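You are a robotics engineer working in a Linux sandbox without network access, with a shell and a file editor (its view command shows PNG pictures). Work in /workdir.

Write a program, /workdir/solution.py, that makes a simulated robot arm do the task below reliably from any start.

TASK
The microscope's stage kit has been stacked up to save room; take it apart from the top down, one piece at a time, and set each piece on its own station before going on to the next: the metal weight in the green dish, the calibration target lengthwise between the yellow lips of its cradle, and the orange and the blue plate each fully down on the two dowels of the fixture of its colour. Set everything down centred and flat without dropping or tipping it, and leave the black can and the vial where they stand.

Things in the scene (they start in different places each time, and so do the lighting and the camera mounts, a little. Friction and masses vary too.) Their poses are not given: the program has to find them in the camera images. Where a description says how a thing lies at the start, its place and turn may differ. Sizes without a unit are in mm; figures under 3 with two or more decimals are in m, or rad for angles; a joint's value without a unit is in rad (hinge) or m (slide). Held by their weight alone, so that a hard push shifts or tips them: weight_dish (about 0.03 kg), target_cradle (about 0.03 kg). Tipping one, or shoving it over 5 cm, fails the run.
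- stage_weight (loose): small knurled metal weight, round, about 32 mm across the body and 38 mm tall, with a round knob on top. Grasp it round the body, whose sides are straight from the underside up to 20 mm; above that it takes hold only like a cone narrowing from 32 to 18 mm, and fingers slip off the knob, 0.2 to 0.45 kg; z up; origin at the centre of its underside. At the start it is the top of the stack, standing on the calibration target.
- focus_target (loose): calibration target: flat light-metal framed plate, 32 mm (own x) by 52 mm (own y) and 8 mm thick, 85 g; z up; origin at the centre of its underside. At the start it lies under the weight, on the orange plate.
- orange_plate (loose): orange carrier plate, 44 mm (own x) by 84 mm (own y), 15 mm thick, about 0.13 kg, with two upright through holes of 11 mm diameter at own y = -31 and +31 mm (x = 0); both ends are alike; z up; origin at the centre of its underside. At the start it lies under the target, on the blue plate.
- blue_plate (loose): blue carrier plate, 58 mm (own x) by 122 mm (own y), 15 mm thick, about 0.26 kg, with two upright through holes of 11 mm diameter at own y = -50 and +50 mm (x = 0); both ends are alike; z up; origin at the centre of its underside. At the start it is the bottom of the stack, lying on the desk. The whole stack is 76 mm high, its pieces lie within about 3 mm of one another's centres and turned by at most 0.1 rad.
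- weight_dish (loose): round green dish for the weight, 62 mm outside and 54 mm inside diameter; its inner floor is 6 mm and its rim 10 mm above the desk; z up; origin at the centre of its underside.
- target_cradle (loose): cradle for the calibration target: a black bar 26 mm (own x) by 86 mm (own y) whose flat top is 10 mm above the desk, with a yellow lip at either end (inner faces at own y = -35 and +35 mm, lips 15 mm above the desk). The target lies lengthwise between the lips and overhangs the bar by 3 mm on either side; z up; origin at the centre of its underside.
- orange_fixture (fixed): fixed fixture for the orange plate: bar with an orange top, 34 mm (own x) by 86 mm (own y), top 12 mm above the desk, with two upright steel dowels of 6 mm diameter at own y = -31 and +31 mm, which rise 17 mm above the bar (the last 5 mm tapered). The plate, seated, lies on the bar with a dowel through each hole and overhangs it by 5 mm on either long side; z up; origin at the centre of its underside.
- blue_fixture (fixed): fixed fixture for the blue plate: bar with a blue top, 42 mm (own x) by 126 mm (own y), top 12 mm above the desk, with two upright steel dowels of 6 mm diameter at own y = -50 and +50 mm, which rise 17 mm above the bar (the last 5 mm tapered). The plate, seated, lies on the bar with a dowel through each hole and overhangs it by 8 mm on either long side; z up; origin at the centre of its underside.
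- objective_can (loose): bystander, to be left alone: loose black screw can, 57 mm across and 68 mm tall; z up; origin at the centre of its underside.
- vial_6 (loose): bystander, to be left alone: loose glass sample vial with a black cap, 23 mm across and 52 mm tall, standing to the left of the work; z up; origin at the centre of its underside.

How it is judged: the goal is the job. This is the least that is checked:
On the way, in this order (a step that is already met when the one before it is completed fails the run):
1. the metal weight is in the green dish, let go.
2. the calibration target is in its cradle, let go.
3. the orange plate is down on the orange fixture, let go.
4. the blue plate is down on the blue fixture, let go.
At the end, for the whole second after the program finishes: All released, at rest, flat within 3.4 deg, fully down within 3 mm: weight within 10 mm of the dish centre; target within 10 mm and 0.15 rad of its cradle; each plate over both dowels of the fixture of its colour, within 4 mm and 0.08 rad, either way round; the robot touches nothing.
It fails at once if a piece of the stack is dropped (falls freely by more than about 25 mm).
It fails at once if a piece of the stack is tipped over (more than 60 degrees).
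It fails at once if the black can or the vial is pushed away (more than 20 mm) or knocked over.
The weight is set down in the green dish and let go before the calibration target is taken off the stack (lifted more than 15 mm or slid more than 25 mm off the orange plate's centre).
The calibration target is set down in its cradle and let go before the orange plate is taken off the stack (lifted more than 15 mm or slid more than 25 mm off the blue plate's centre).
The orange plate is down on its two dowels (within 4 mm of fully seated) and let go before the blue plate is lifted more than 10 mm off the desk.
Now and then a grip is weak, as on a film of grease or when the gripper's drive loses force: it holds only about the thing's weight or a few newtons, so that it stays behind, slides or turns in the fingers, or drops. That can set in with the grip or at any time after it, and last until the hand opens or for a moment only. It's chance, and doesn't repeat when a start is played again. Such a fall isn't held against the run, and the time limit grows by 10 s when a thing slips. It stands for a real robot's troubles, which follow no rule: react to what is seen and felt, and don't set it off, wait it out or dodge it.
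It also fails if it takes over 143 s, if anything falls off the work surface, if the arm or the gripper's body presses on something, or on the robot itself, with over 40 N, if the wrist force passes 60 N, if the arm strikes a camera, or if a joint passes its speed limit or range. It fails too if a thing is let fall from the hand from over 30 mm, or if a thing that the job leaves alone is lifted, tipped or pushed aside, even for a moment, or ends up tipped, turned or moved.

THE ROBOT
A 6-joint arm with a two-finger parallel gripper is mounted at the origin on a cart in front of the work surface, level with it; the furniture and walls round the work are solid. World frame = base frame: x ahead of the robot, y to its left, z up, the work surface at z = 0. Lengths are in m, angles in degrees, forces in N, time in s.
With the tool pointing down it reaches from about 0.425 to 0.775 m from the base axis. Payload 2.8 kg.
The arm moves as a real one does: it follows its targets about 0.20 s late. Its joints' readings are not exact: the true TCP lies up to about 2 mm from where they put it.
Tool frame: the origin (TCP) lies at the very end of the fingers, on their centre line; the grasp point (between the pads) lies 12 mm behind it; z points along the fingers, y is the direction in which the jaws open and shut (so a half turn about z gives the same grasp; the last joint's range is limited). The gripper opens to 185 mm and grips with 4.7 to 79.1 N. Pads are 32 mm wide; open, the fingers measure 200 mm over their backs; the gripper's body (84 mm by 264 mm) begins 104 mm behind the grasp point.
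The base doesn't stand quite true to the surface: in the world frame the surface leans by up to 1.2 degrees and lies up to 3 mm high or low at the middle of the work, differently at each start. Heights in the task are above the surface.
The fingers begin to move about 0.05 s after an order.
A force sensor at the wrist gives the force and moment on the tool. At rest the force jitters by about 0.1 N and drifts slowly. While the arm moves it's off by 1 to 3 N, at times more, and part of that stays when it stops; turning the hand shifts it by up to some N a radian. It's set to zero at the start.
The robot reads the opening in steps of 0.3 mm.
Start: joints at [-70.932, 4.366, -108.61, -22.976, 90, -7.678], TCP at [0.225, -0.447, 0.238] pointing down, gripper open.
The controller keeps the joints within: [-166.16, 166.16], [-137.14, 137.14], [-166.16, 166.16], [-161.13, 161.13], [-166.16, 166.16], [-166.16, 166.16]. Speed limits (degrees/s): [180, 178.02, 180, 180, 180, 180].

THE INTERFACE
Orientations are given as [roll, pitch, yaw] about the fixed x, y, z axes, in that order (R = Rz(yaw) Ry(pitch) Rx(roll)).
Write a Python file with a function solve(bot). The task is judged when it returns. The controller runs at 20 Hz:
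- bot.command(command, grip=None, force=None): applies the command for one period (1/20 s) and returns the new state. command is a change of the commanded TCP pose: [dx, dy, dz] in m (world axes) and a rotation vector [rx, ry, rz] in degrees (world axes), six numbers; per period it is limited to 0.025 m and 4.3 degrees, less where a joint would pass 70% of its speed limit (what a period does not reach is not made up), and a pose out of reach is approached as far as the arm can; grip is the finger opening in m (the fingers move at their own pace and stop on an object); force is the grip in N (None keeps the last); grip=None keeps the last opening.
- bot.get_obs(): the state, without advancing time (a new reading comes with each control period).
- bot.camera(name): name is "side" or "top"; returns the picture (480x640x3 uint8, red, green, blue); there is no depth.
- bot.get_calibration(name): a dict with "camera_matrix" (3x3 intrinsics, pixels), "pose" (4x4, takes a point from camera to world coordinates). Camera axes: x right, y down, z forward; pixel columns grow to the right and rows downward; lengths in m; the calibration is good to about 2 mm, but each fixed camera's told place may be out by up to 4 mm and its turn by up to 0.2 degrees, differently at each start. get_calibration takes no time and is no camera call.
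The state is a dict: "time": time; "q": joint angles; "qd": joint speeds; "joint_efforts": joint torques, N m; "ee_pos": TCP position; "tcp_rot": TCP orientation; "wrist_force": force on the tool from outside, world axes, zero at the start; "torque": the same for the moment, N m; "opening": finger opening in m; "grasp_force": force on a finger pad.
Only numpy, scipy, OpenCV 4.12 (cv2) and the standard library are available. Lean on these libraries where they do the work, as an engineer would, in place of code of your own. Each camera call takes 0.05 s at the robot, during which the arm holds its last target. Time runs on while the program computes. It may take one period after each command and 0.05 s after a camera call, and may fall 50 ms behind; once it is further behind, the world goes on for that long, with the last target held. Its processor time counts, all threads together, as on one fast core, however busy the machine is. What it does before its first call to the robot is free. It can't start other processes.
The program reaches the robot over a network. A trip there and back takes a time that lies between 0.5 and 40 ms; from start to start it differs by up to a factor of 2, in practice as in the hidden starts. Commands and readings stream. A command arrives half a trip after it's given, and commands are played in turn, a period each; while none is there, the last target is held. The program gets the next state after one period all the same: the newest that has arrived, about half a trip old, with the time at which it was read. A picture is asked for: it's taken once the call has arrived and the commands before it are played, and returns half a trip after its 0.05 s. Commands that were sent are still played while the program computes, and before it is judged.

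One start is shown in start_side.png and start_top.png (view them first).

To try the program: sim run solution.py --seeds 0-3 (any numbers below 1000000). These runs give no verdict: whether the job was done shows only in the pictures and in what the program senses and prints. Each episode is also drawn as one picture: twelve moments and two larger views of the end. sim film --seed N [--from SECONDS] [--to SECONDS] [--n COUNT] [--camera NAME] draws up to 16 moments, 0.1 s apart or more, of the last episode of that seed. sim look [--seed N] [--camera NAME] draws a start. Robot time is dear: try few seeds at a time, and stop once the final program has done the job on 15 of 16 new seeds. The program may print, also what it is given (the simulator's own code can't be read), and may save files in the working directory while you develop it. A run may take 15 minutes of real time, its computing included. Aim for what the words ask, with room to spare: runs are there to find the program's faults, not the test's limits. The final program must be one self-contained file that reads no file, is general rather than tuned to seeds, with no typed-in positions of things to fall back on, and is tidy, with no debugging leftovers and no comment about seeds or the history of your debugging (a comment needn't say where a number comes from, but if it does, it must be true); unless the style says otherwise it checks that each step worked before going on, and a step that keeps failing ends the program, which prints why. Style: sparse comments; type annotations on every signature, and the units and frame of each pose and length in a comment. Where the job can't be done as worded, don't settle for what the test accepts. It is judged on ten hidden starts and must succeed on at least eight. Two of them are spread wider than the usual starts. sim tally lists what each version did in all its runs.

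View /workdir/start_side.png

View /workdir/start_top.png

```bash
cd /workdir; ls -la; sim --help; sim run --help; sim look --help; sim film --help; nproc; python3 -V
```

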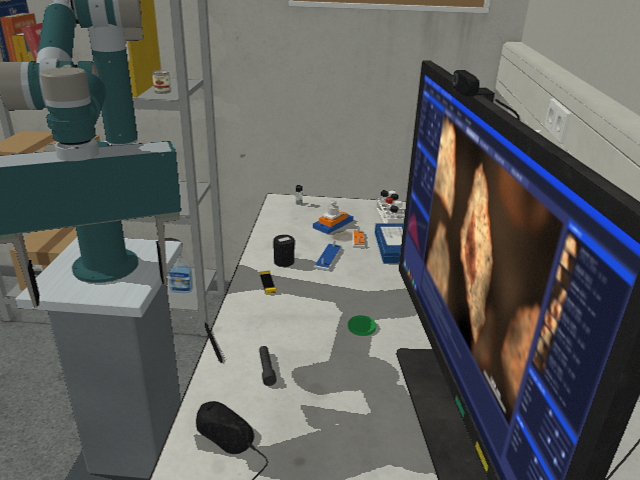

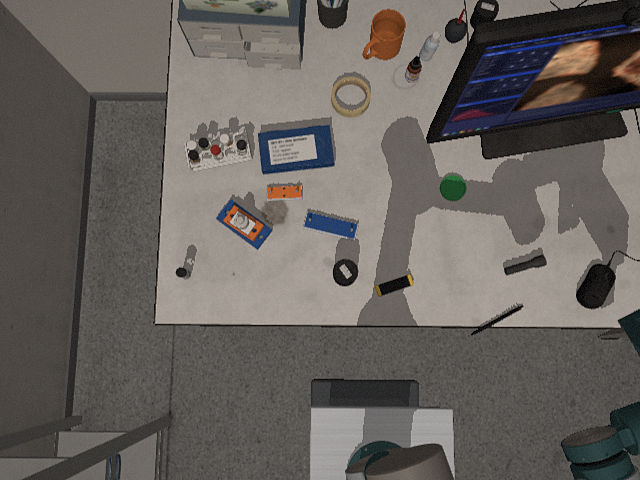

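```text
total 996
drwxr-xr-x  3 agent agent   4096 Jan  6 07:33 .
drwxr-xr-x 23 root  root    4096 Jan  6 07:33 ..
drwxr-xr-x  2 agent agent   4096 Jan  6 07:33 pics
-rw-r--r--  1 agent agent 465919 Jan  1  1970 start_side.png
-rw-r--r--  1 agent agent 538788 Jan  1  1970 start_top.png
usage: sim [-h] {run,look,film,tally} ...

positional arguments:
  {run,look,film,tally}

options:
  -h, --help            show this help message and exit
usage: sim run [-h] [--seeds SEEDS] [--film] program

positional arguments:
  program

options:
  -h, --help     show this help message and exit
  --seeds SEEDS
  --film
usage: sim look [-h] [--seed SEED] [--camera CAMERA]

options:
  -h, --help       show this help message and exit
  --seed SEED
  --camera CAMERA
usage: sim film [-h] [--seed SEED] [--from START] [--to STOP] [--n N]
                [--camera CAMERA]

options:
  -h, --help       show this help message and exit
  --seed SEED
  --from START
  --to STOP
  --n N
  --camera CAMERA
4
Python 3.13.15
```

```bash
cd /workdir; mkdir -p data; cat > probe.py <<'E'
import numpy as np, pickle, time, os
def solve(bot):
    d={}
    for n in ("top","side"):
        d[n]=[bot.camera(n) for _ in range(3)]; d[n+"_cal"]=bot.get_calibration(n)
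    d["obs"]=bot.get_obs()
    np.set_printoptions(precision=4,suppress=True)
    print(d["top_cal"],d["side_cal"],d["obs"])
    pickle.dump(d,open("data/p_%d.pkl"%time.time_ns(),"wb"))
E
time sim run probe.py --seeds 0-1; ls data pics; sim look --seed 2; sim tally; python3 -c "import matplotlib, PIL"
```

```text
seed 0: ran (1.71 s)
  peaks (forces smoothed over 0.04 s; joint_speed as a share of its limit): {'wrist_N': 0.02, 'joint_speed': 0.0}
  printed:
    {'camera_matrix': array([[593.2942,   0.    , 321.3883],
           [  0.    , 593.2942, 239.0773],
           [  0.    ,   0.    ,   1.    ]]), 'pose': array([[ 0.004 , -0.9824,  0.1868,  0.2963],
           [-1.    , -0.0023,  0.0091,  0.1238],
           [-0.0085, -0.1869, -0.9823,  1.3491],
           [ 0.    ,  0.    ,  0.    ,  1.    ]])} {'camera_matrix': array([[544.4235,   0.    , 314.1235],
           [  0.    , 544.4235, 234.4188],
           [  0.    ,   0.    ,   1.    ]]), 'pose': array([[ 0.9985,  0.0064, -0.0546,  0.602 ],
           [ 0.0515, -0.4534,  0.8898, -1.1647],
           [-0.0191, -0.8913, -0.453 ,  0.7107],
           [ 0.    ,  0.    ,  0.    ,  1.    ]])} {'time': 0.4, 'q': array([ -70.9319,    4.397 , -108.6608,  -22.9479,   90.0013,   -7.6754]), 'qd': array([-0.0364,  0.1539,  0.0768, -0.1013, -0.0128,  0.0885]), 'joint_efforts': array([ -0.094 , -20.3141,  18.1232,  -5.4014,  -0.0082,  -0.0067]), 'ee_pos': array([ 0.2249, -0.446 ,  0.2377]), 'tcp_rot': array([-179.984 ,    0.1088,  -63.2566]), 'wrist_force': array([0.0341, 0.0804, 0.0277]), 'torque': array([ 0.0033, -0.0029,  0.0064]), 'grasp_force': 0.0, 'opening': 0.184704}
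seed 1: ran (1.7 s)
  peaks (forces smoothed over 0.04 s; joint_speed as a share of its limit): {'wrist_N': 0.15, 'joint_speed': 0.0}
  printed:
    {'camera_matrix': array([[593.2942,   0.    , 321.3883],
           [  0.    , 593.2942, 239.0773],
           [  0.    ,   0.    ,   1.    ]]), 'pose': array([[-0.019 , -0.989 ,  0.1465,  0.3204],
           [-0.9998,  0.0179, -0.0091,  0.1288],
           [ 0.0064, -0.1466, -0.9892,  1.3469],
           [ 0.    ,  0.    ,  0.    ,  1.    ]])} {'camera_matrix': array([[544.4235,   0.    , 314.1235],
           [  0.    , 544.4235, 234.4188],
           [  0.    ,   0.    ,   1.    ]]), 'pose': array([[ 0.9972,  0.0111, -0.0737,  0.6316],
           [ 0.0697, -0.4888,  0.8696, -1.1507],
           [-0.0264, -0.8723, -0.4882,  0.745 ],
           [ 0.    ,  0.    ,  0.    ,  1.    ]])} {'time': 0.3917, 'q': array([ -70.9328,    4.3992, -108.6514,  -22.9467,   89.9983,   -7.6788]), 'qd': array([-0.0977,  0.1164,  0.3729, -0.0506, -0.0767, -0.0901]), 'joint_efforts': array([  0.3276, -20.436 ,  25.2369,  -5.4159,   0.0638,   0.049 ]), 'ee_pos': array([ 0.2249, -0.4461,  0.2378]), 'tcp_rot': array([-179.9878,    0.1031,  -63.254 ]), 'wrist_force': array([-0.0508, -0.0436, -0.1995]), 'torque': array([-0.0113, -0.0023, -0.0141]), 'grasp_force': 0.0, 'opening': 0.184704}
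2 run
data:
p_1799220833828932415.pkl
p_1799220833851652174.pkl

pics:
picture: /workdir/pics/look_1.png
version 1, probe.py: 2 runs, on seeds 0-1; peak wrist force 0 N, highest fall 0 mm, largest shift of a thing to be left alone 0 mm
The program as it stands hasn't run.

real	0m7.277s
user	0m0.029s
sys	0m0.008s
Traceback (most recent call last):
  File "<string>", line 1, in <module>
    import matplotlib, PIL
ModuleNotFoundError: No module named 'matplotlib'
```

View /workdir/pics/look_1.png

```bash
cd /workdir; cat > v.py <<'E'
import pickle,glob,cv2,numpy as np
for i,f in enumerate(sorted(glob.glob('data/p_*'))):
    d=pickle.load(open(f,'rb'))
    t=d['top']; print(np.std(t[0].astype(float)-t[1]))
    a=cv2.resize(t[0][130:340,160:500],None,fx=4,fy=4,interpolation=cv2.INTER_NEAREST)
    b=cv2.resize(d['side'][0][170:350,170:510],None,fx=4,fy=4,interpolation=cv2.INTER_NEAREST)
    cv2.imwrite(f'pics/z{i}.png',np.vstack([a,b])[...,::-1])
E
python3 v.py
```

View /workdir/pics/z0.png

View /workdir/pics/z1.png

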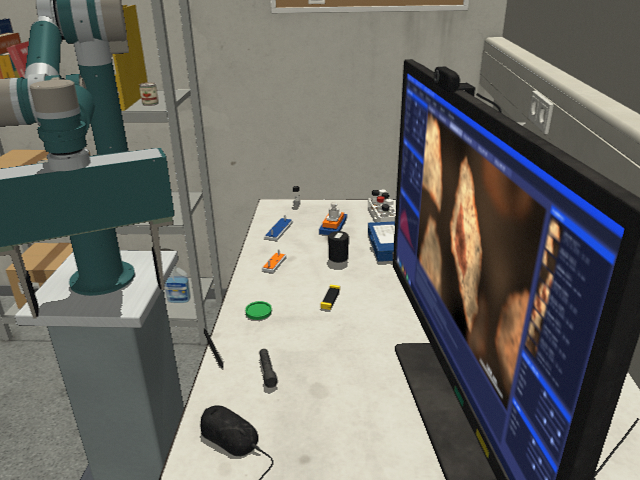

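```text
4.125654898772393
4.2637304639314015
```

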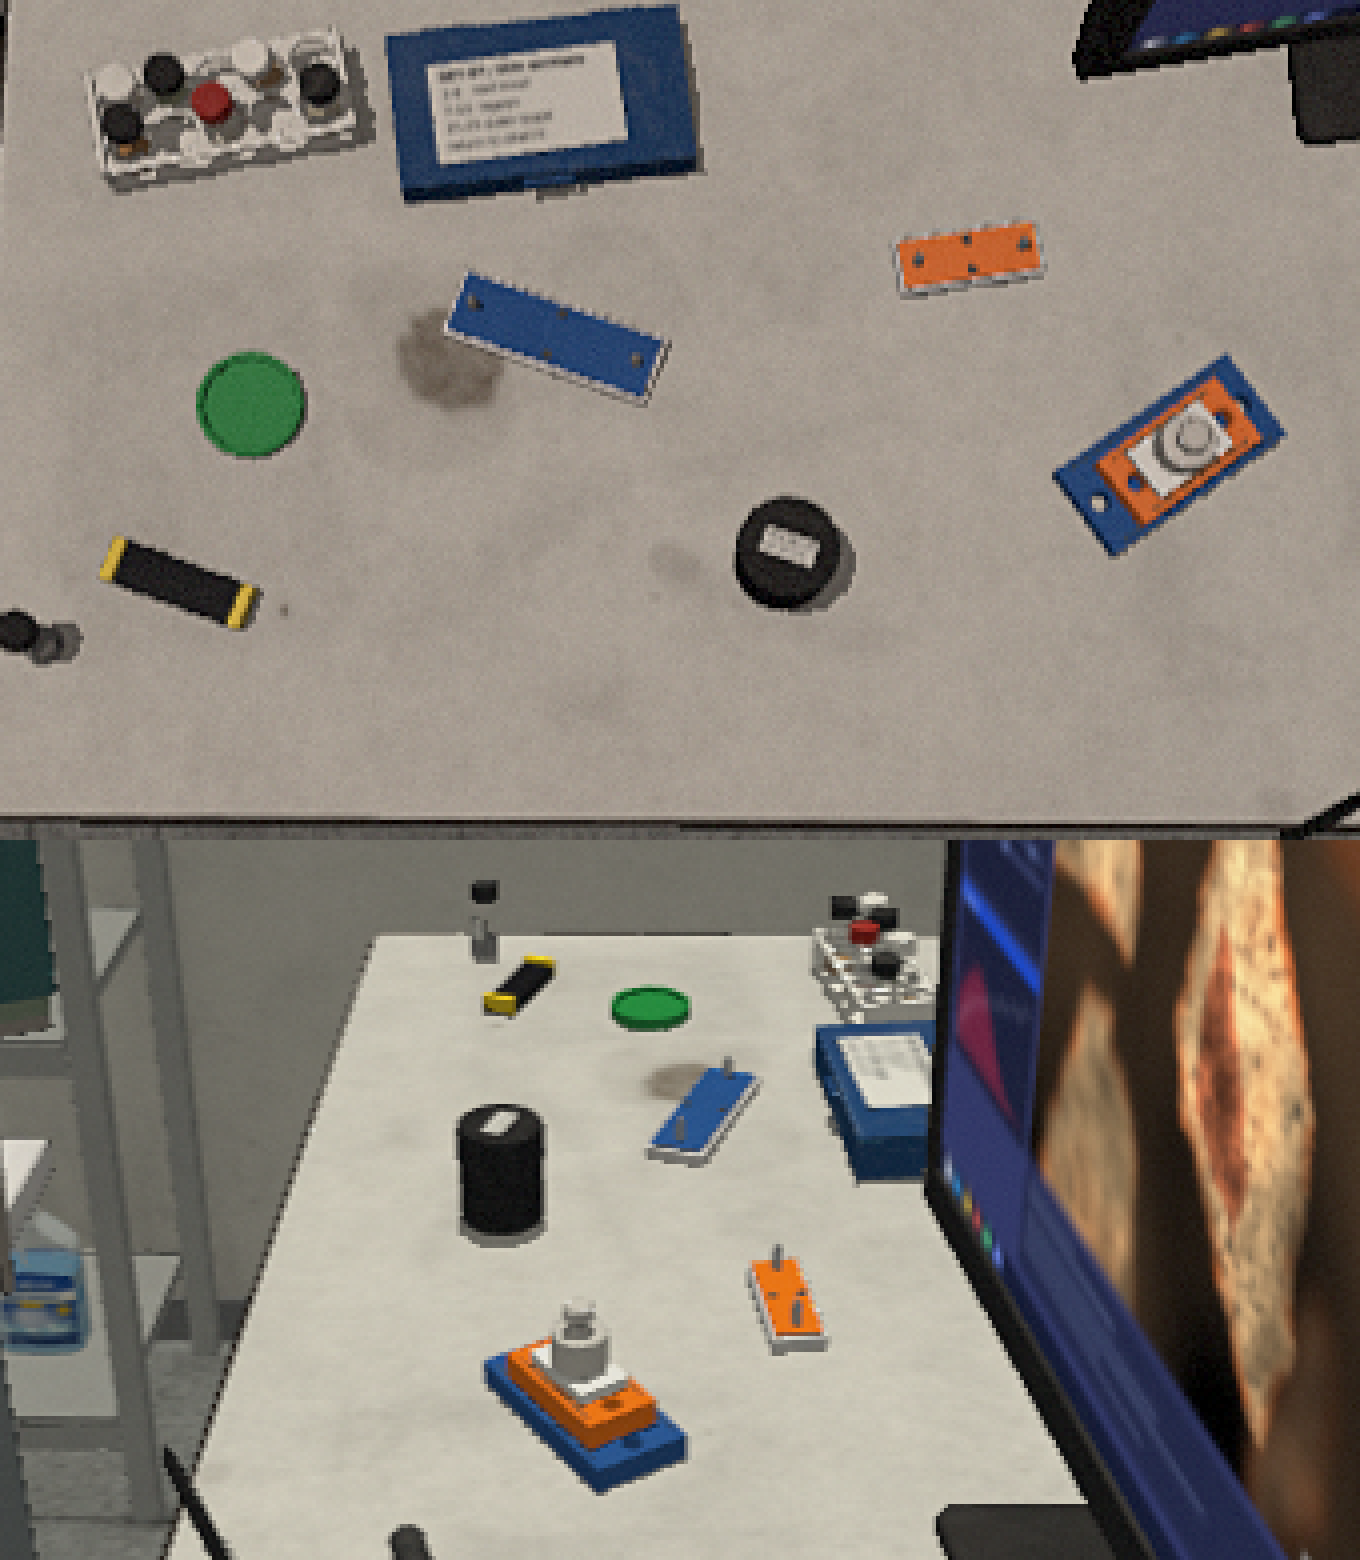

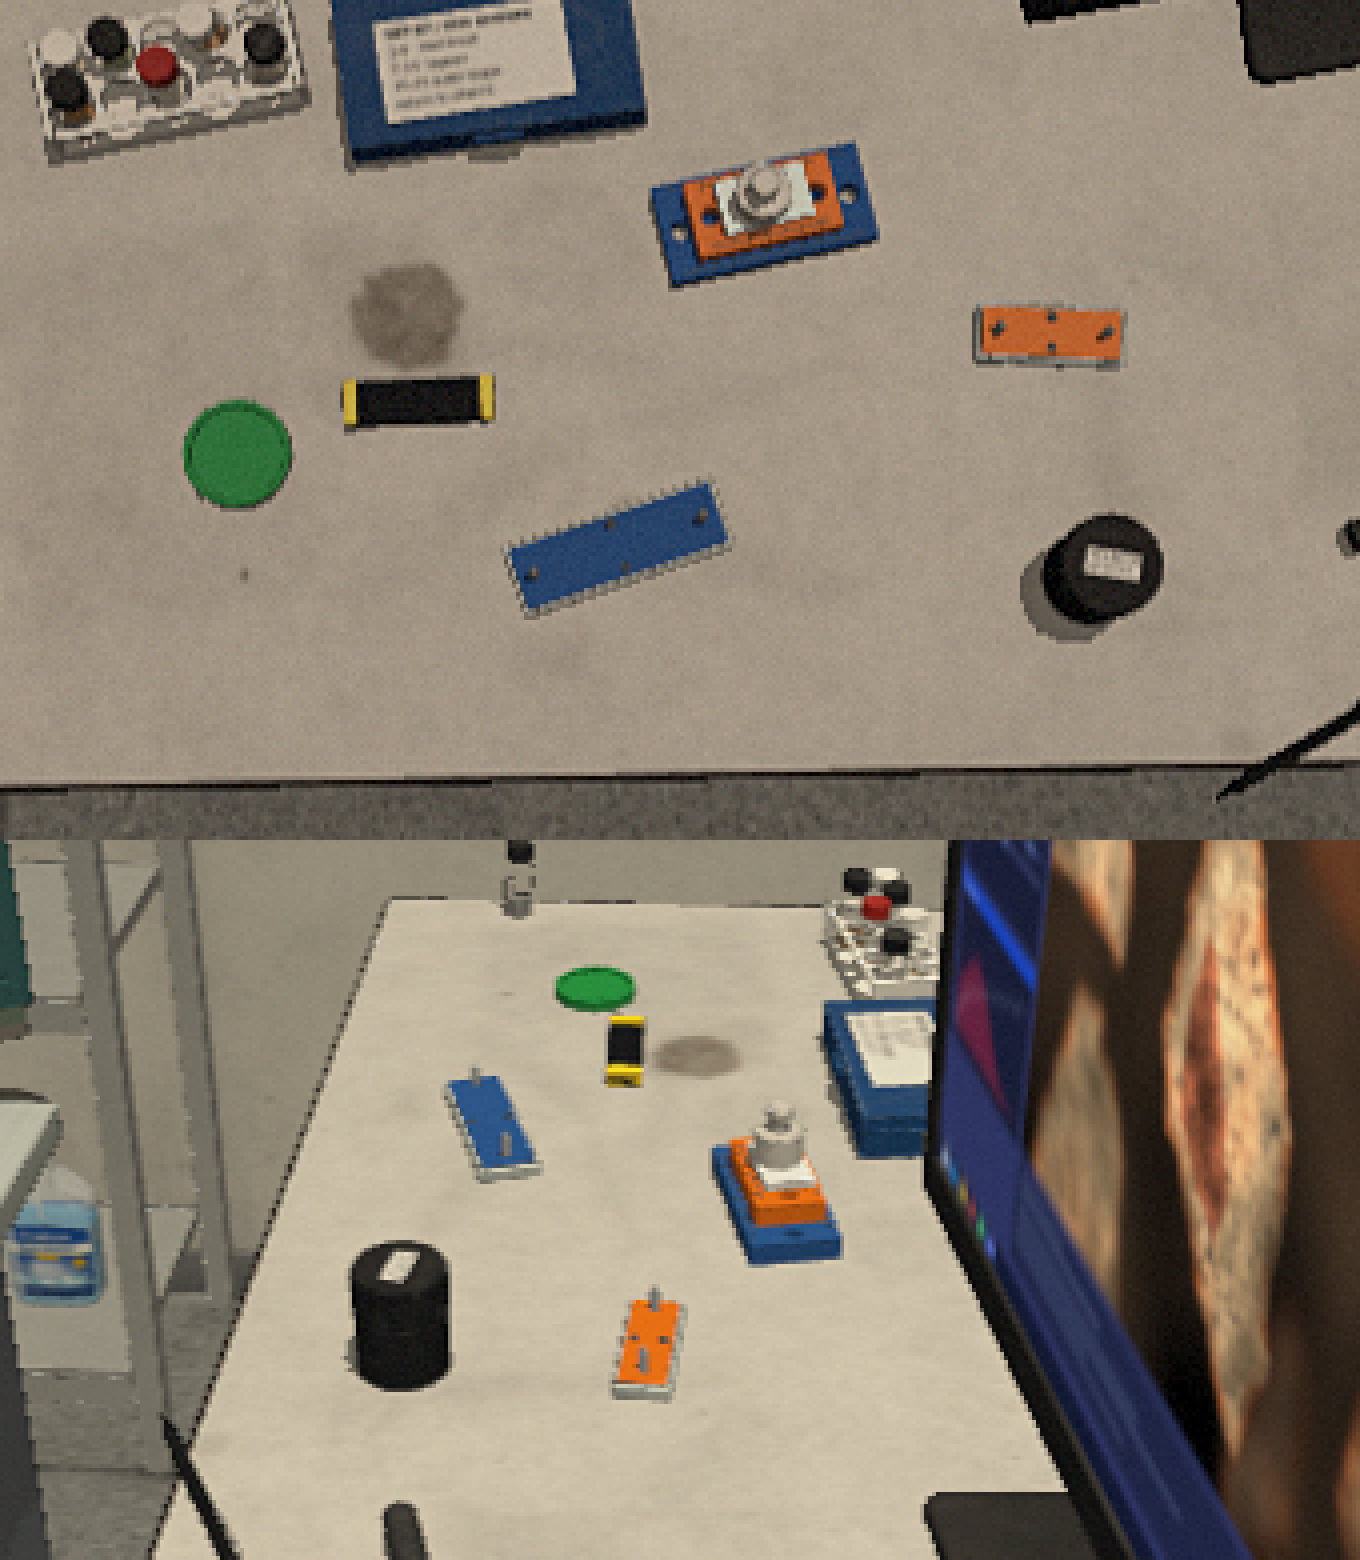

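```bash
cd /workdir; sed -i '/print/d' probe.py; mv data/p_1799220833828932415.pkl data/p_0.pkl; mv data/p_1799220833851652174.pkl data/p_1.pkl; sim run probe.py --seeds 2-11 | grep -c ran; cat > v.py <<'E'
import pickle,glob,cv2,numpy as np
T=[]
for i,f in enumerate(sorted(glob.glob('data/p_*'))):
    d=pickle.load(open(f,'rb'))
    T.append(cv2.resize(d['top'][0][110:340,150:530],None,fx=1.5,fy=1.5))
cv2.imwrite('pics/all.png',np.vstack([np.hstack(T[i:i+3]) for i in range(0,12,3)])[...,::-1])
d=pickle.load(open('data/p_0.pkl','rb'))
m=np.mean(d['top'],0).astype(np.uint8)
a=cv2.resize(m[175:275,375:495],None,fx=8,fy=8,interpolation=cv2.INTER_NEAREST)
b=cv2.resize(d['side'][0][130:330,0:200],None,fx=4,fy=4,interpolation=cv2.INTER_NEAREST)
cv2.imwrite('pics/z0.png',np.hstack([a,b])[...,::-1])
E
python3 v.py
```

View /workdir/pics/all.png

View /workdir/pics/z0.png

```text
10
```

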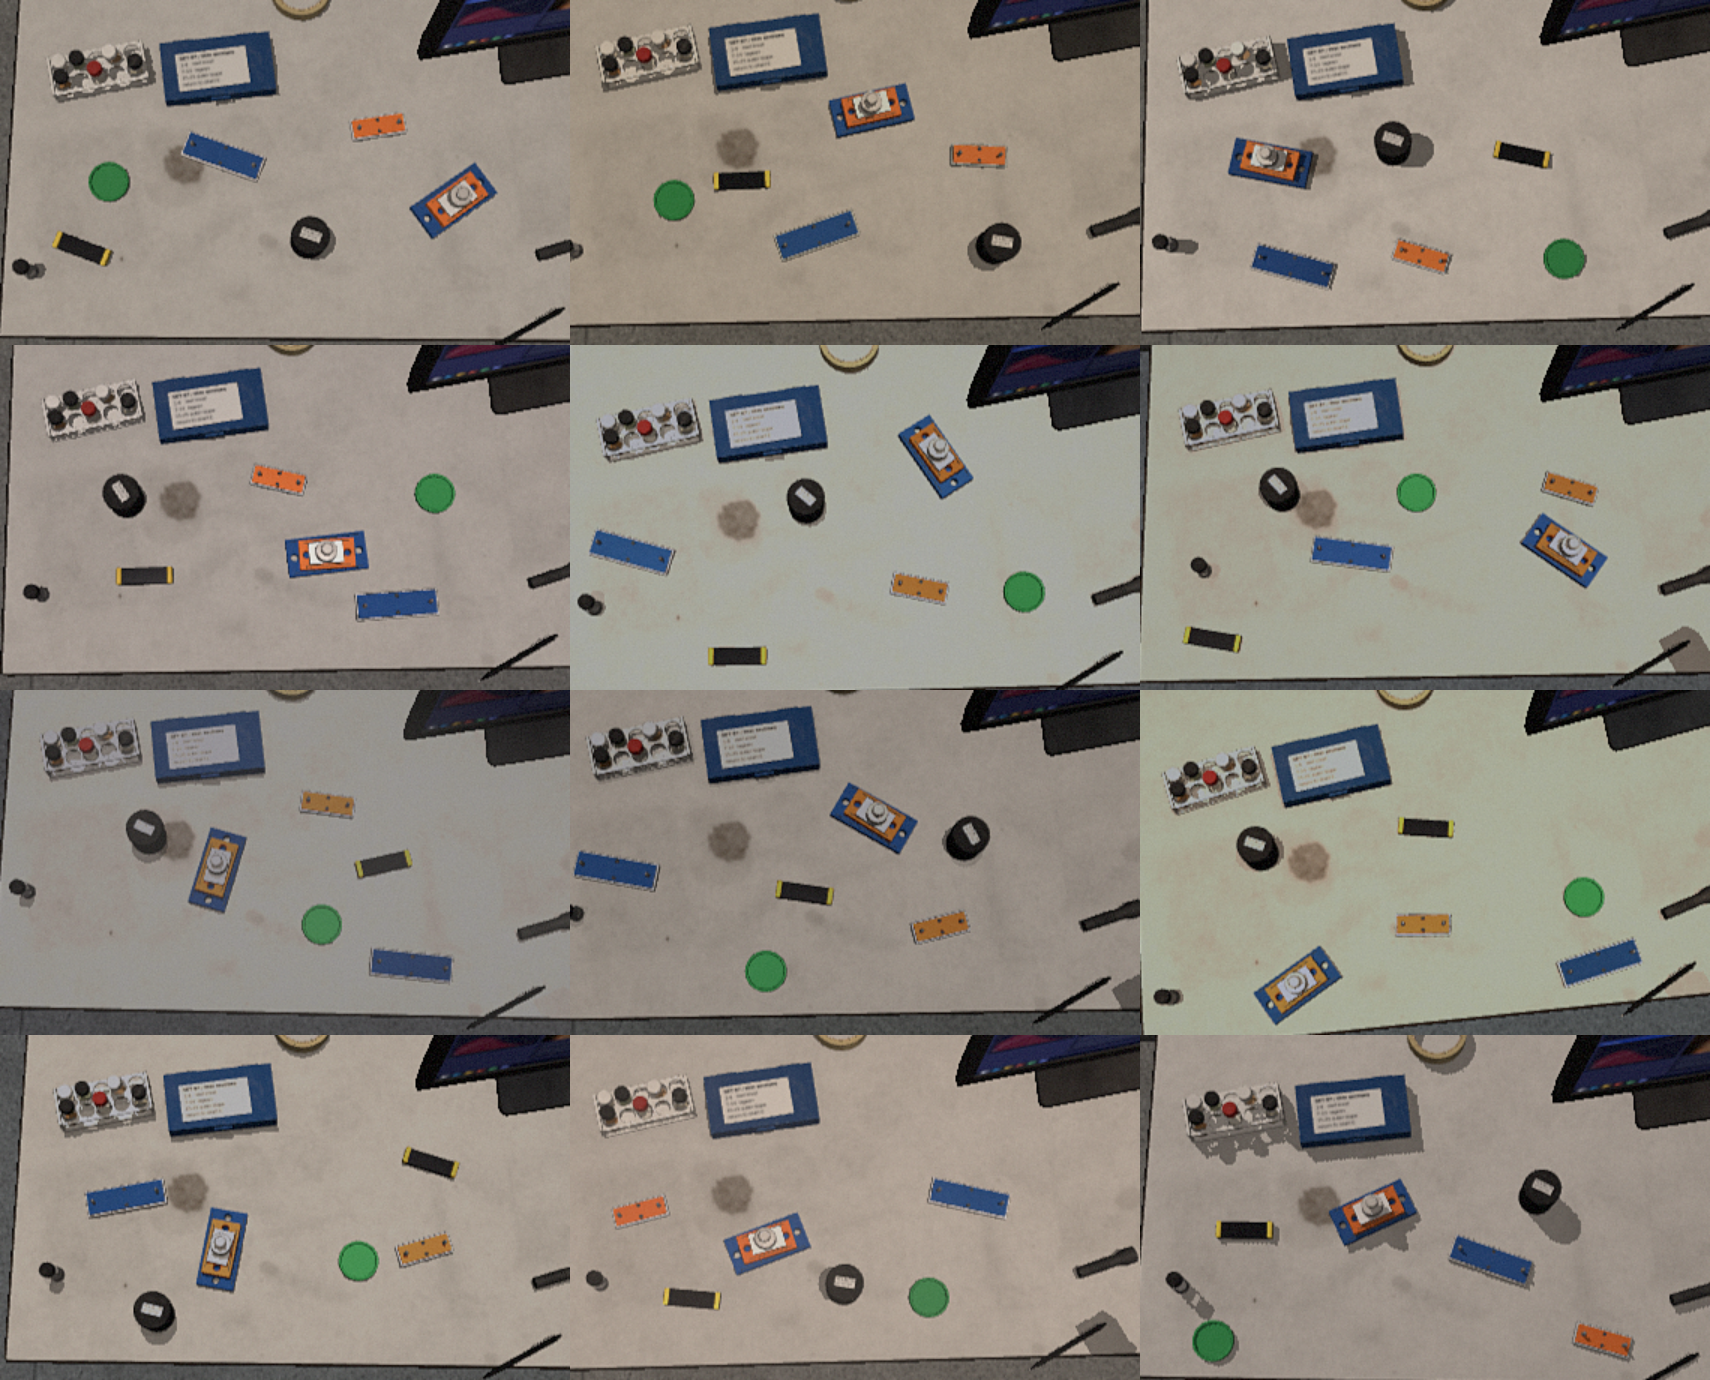

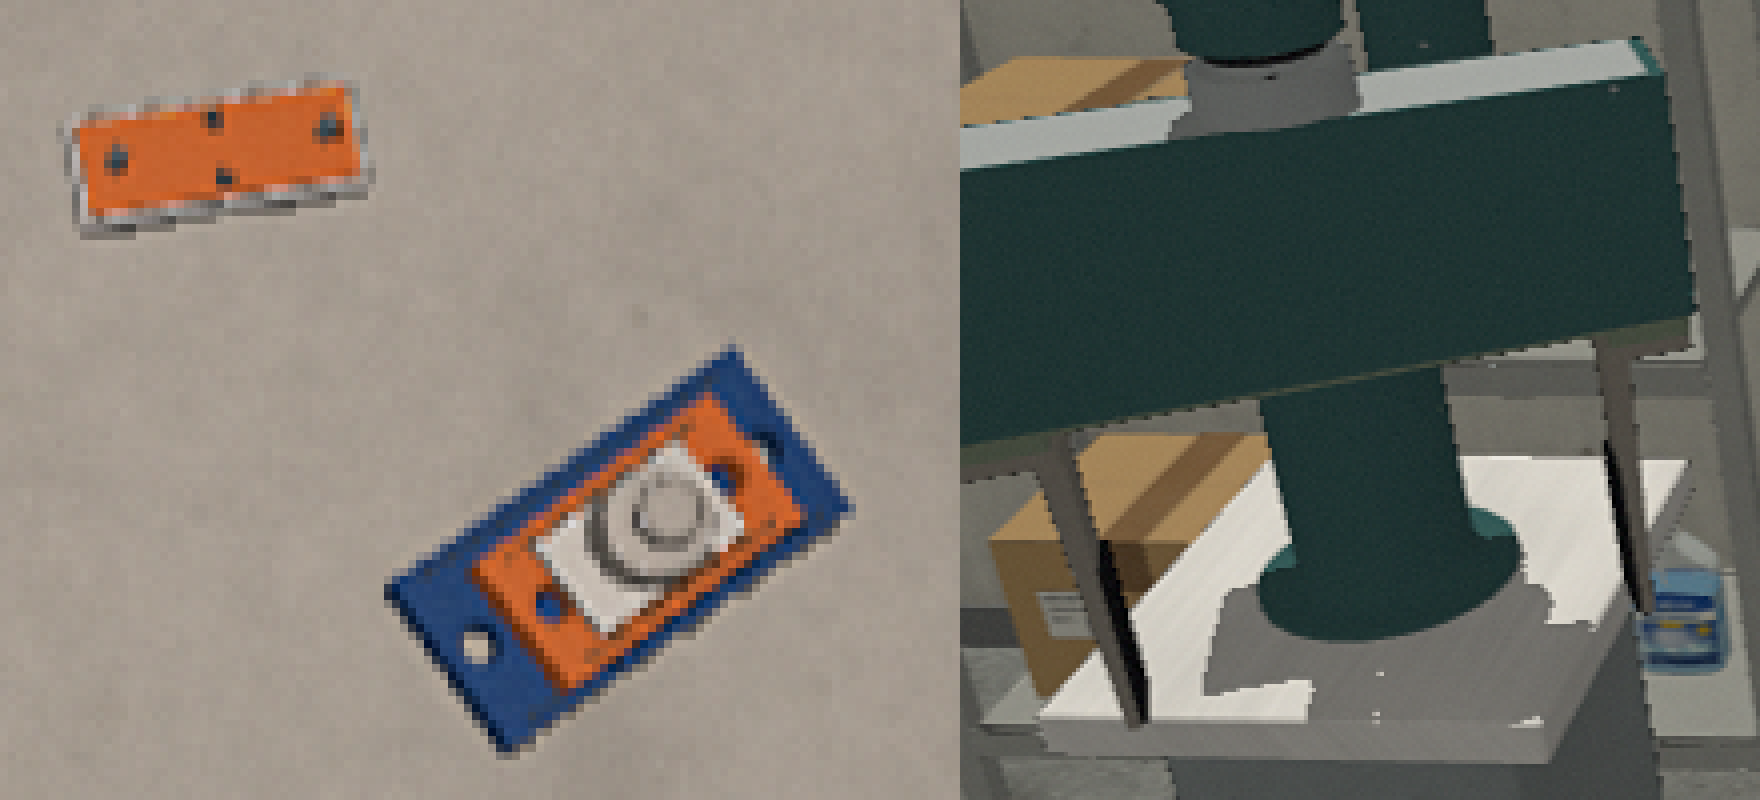

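```bash
cd /workdir; cat > v.py <<'E'
import pickle,glob,cv2,numpy as np
d=pickle.load(open('data/p_0.pkl','rb'))
def rect(im,cal,z):
    xs=np.arange(0.95,0.3,-0.001); ys=np.arange(0.6,-0.5,-0.001)
    X,Y=np.meshgrid(xs,ys,indexing='ij'); P=np.stack([X,Y,X*0+z],-1)
    T=cal['pose']; c=(P-T[:3,3])@T[:3,:3]@cal['camera_matrix'].T
    o=cv2.remap(im,(c[...,0]/c[...,2]).astype('f4'),(c[...,1]/c[...,2]).astype('f4'),cv2.INTER_LINEAR)
    o[50::100]=255;o[:,::100]=255
    return o
cv2.imwrite('pics/z0.png',rect(d['top'][0],d['top_cal'],0)[...,::-1])
cv2.imwrite('pics/z1.png',cv2.resize(np.hstack([d['top'][0],d['side'][0]]),None,fx=1.5,fy=1.5)[...,::-1])
T=[]
for i,f in enumerate(sorted(glob.glob('data/p_*'))):
    d=pickle.load(open(f,'rb'))
    T.append(cv2.resize(d['side'][0][160:380,190:450],None,fx=1.7,fy=1.7))
cv2.imwrite('pics/all.png',np.vstack([np.hstack(T[i:i+4]) for i in range(0,12,4)])[...,::-1])
E
python3 v.py
```

View /workdir/pics/z0.png

View /workdir/pics/z1.png

View /workdir/pics/all.png

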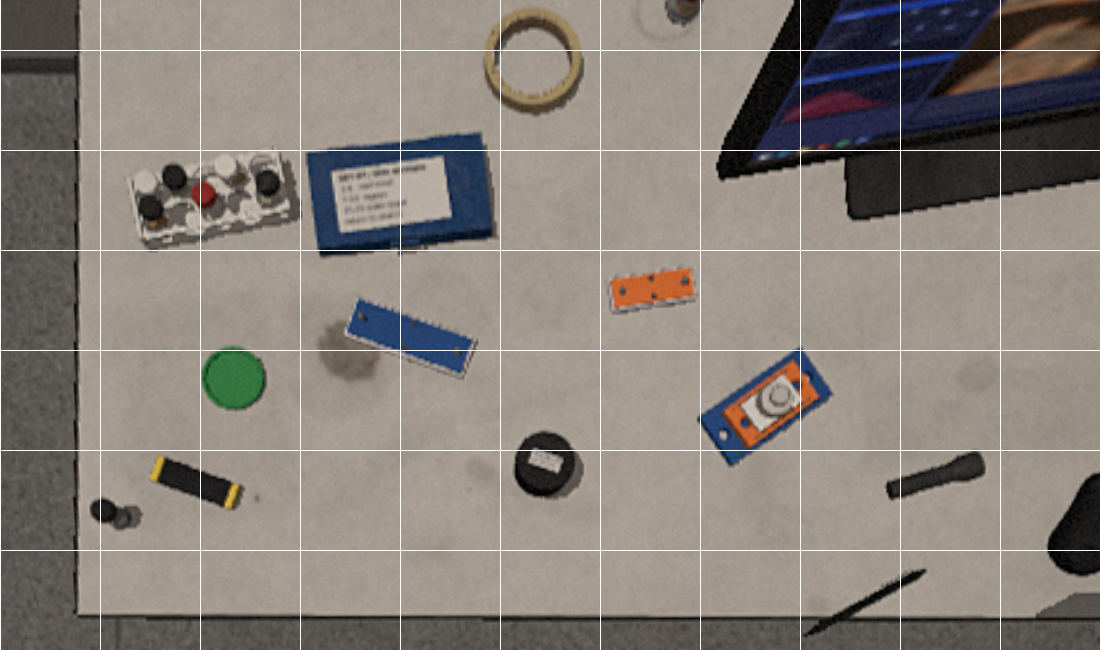

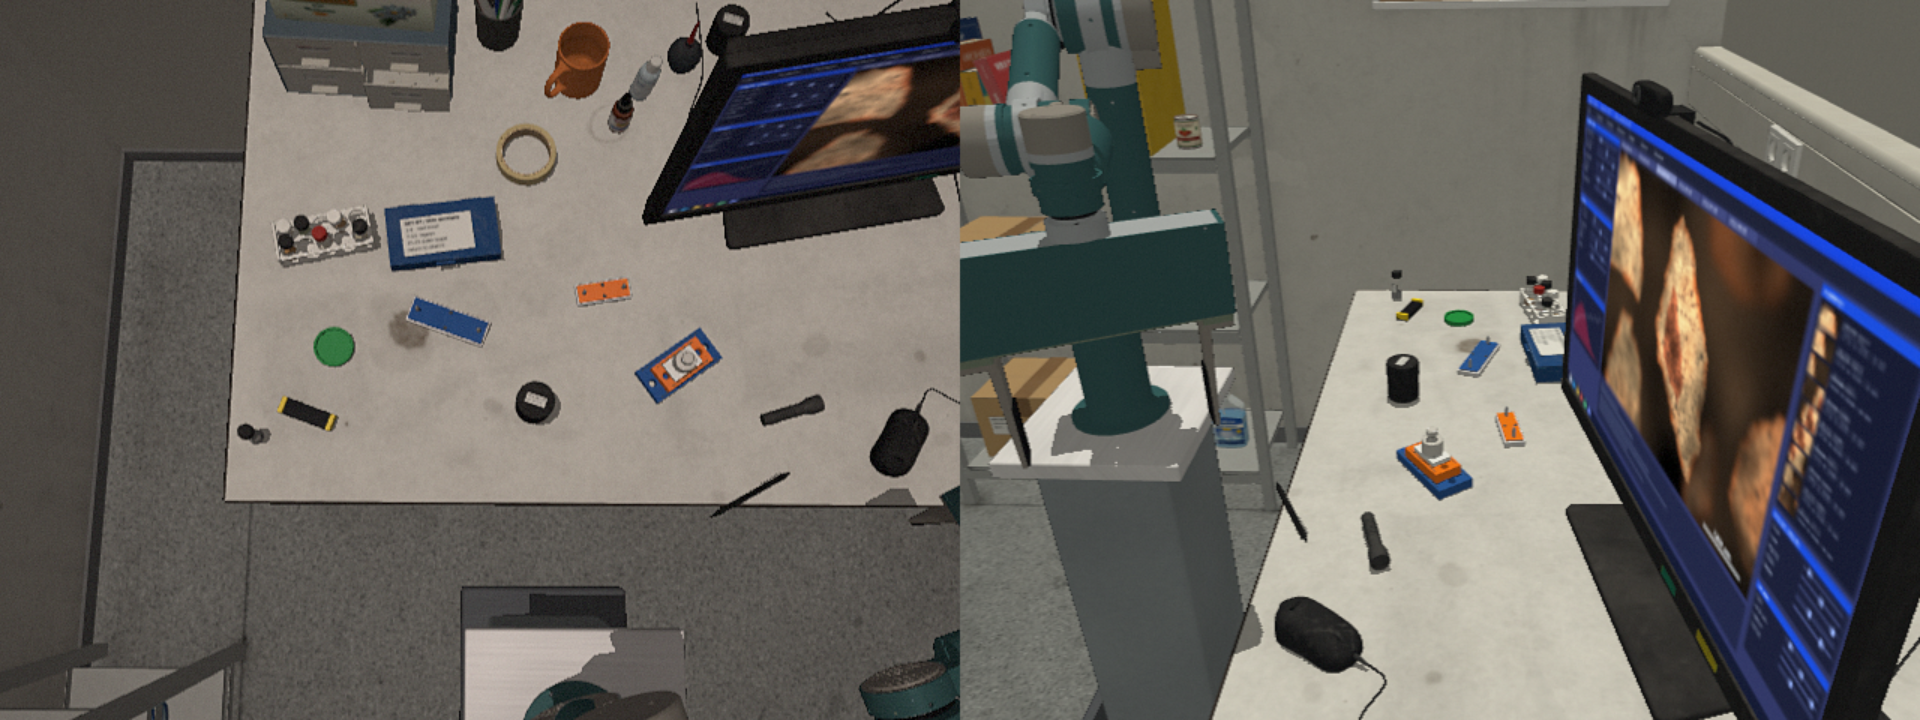

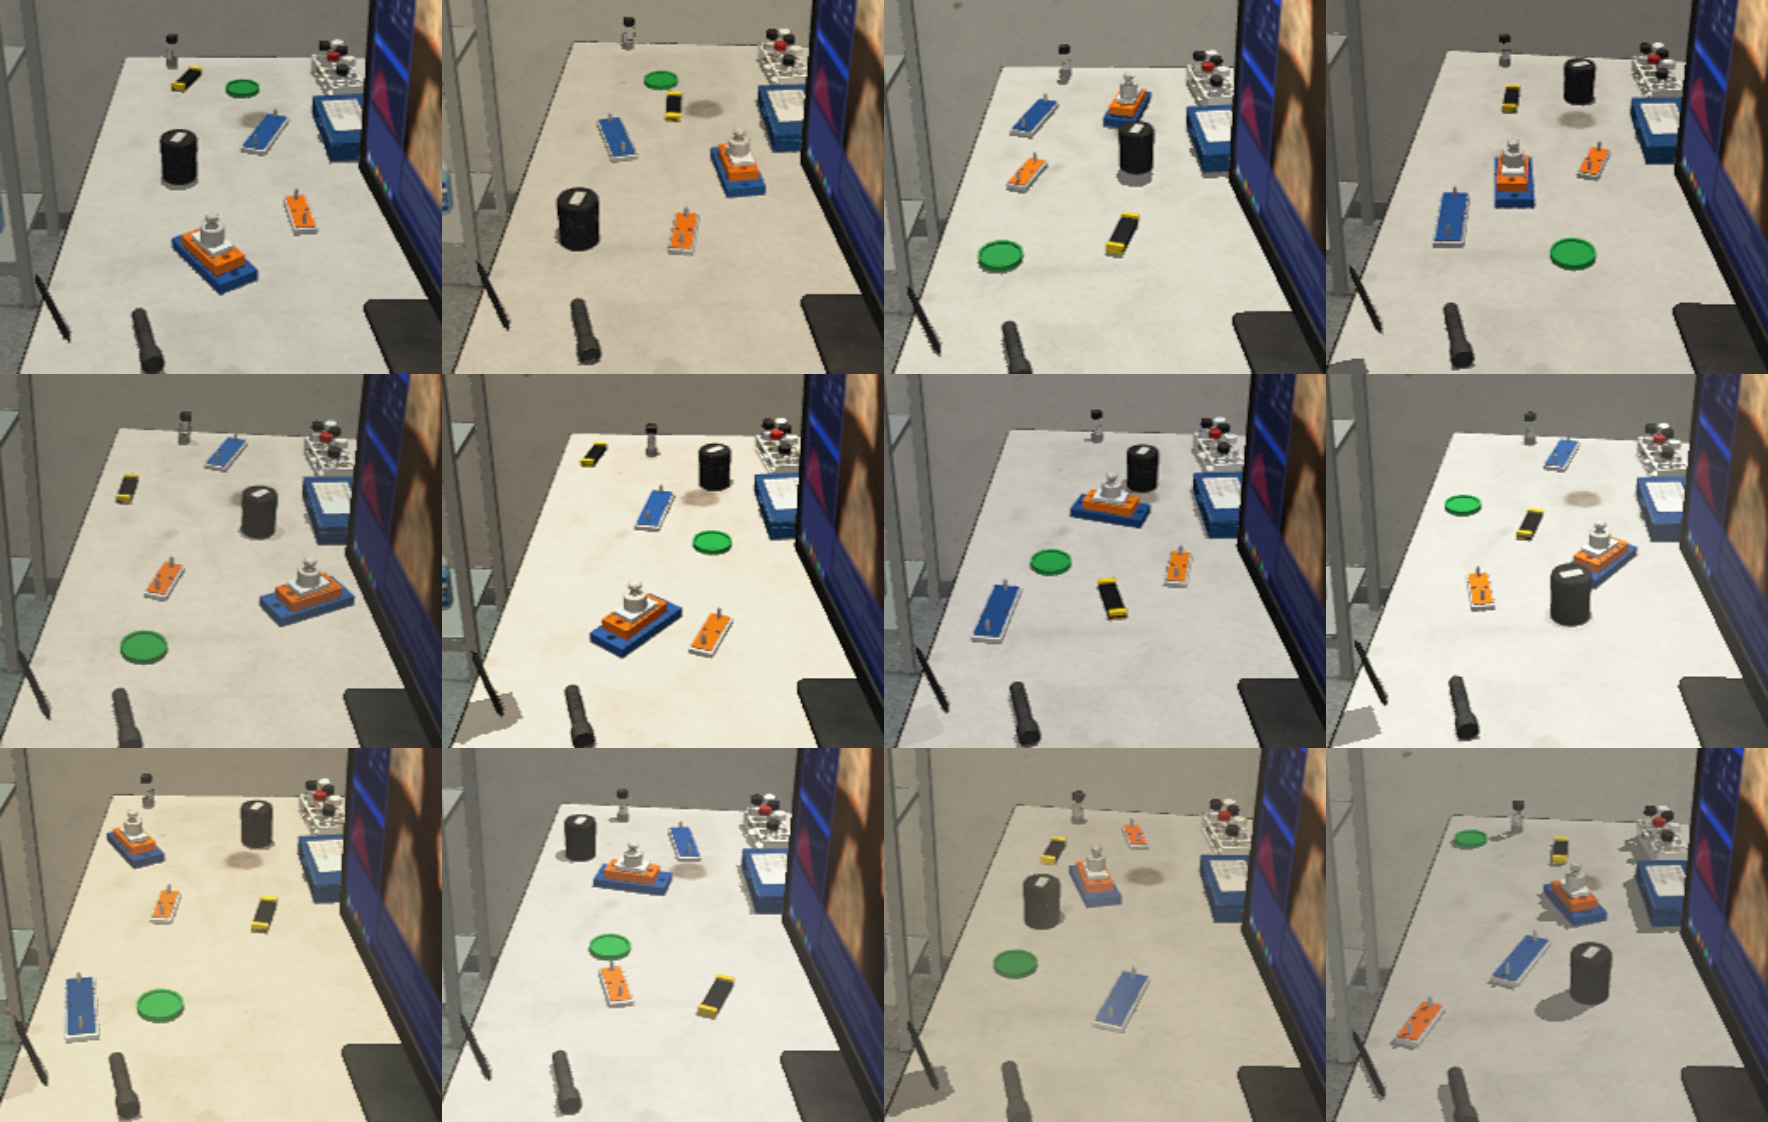

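```bash
cd /workdir; cat > t.py <<'E'
import pickle,glob,cv2,numpy as np
d=pickle.load(open('data/p_0.pkl','rb'))
def tri(a,b):
    P=[d[n]['camera_matrix']@np.linalg.inv(d[n]['pose'])[:3] for n in('top_cal','side_cal')]
    X=cv2.triangulatePoints(P[0],P[1],np.array(a,float)[:,None]/1.5,(np.array(b,float)-[960,0])[:,None]/1.5);X=X/X[3]
    print(X.ravel().round(3),[ (lambda u:(u[:2]/u[2]*1.5).ravel().round())(p@X) for p in P])
tri((645,222),(1562,385));tri((722,62),(1584,73))
E
python3 t.py
```

```text
[ 0.732 -0.1    0.115  1.   ] [array([645., 223.]), array([603., 385.])]
[ 0.736 -0.099  0.558  1.   ] [array([722.,  64.]), array([626.,  72.])]
```

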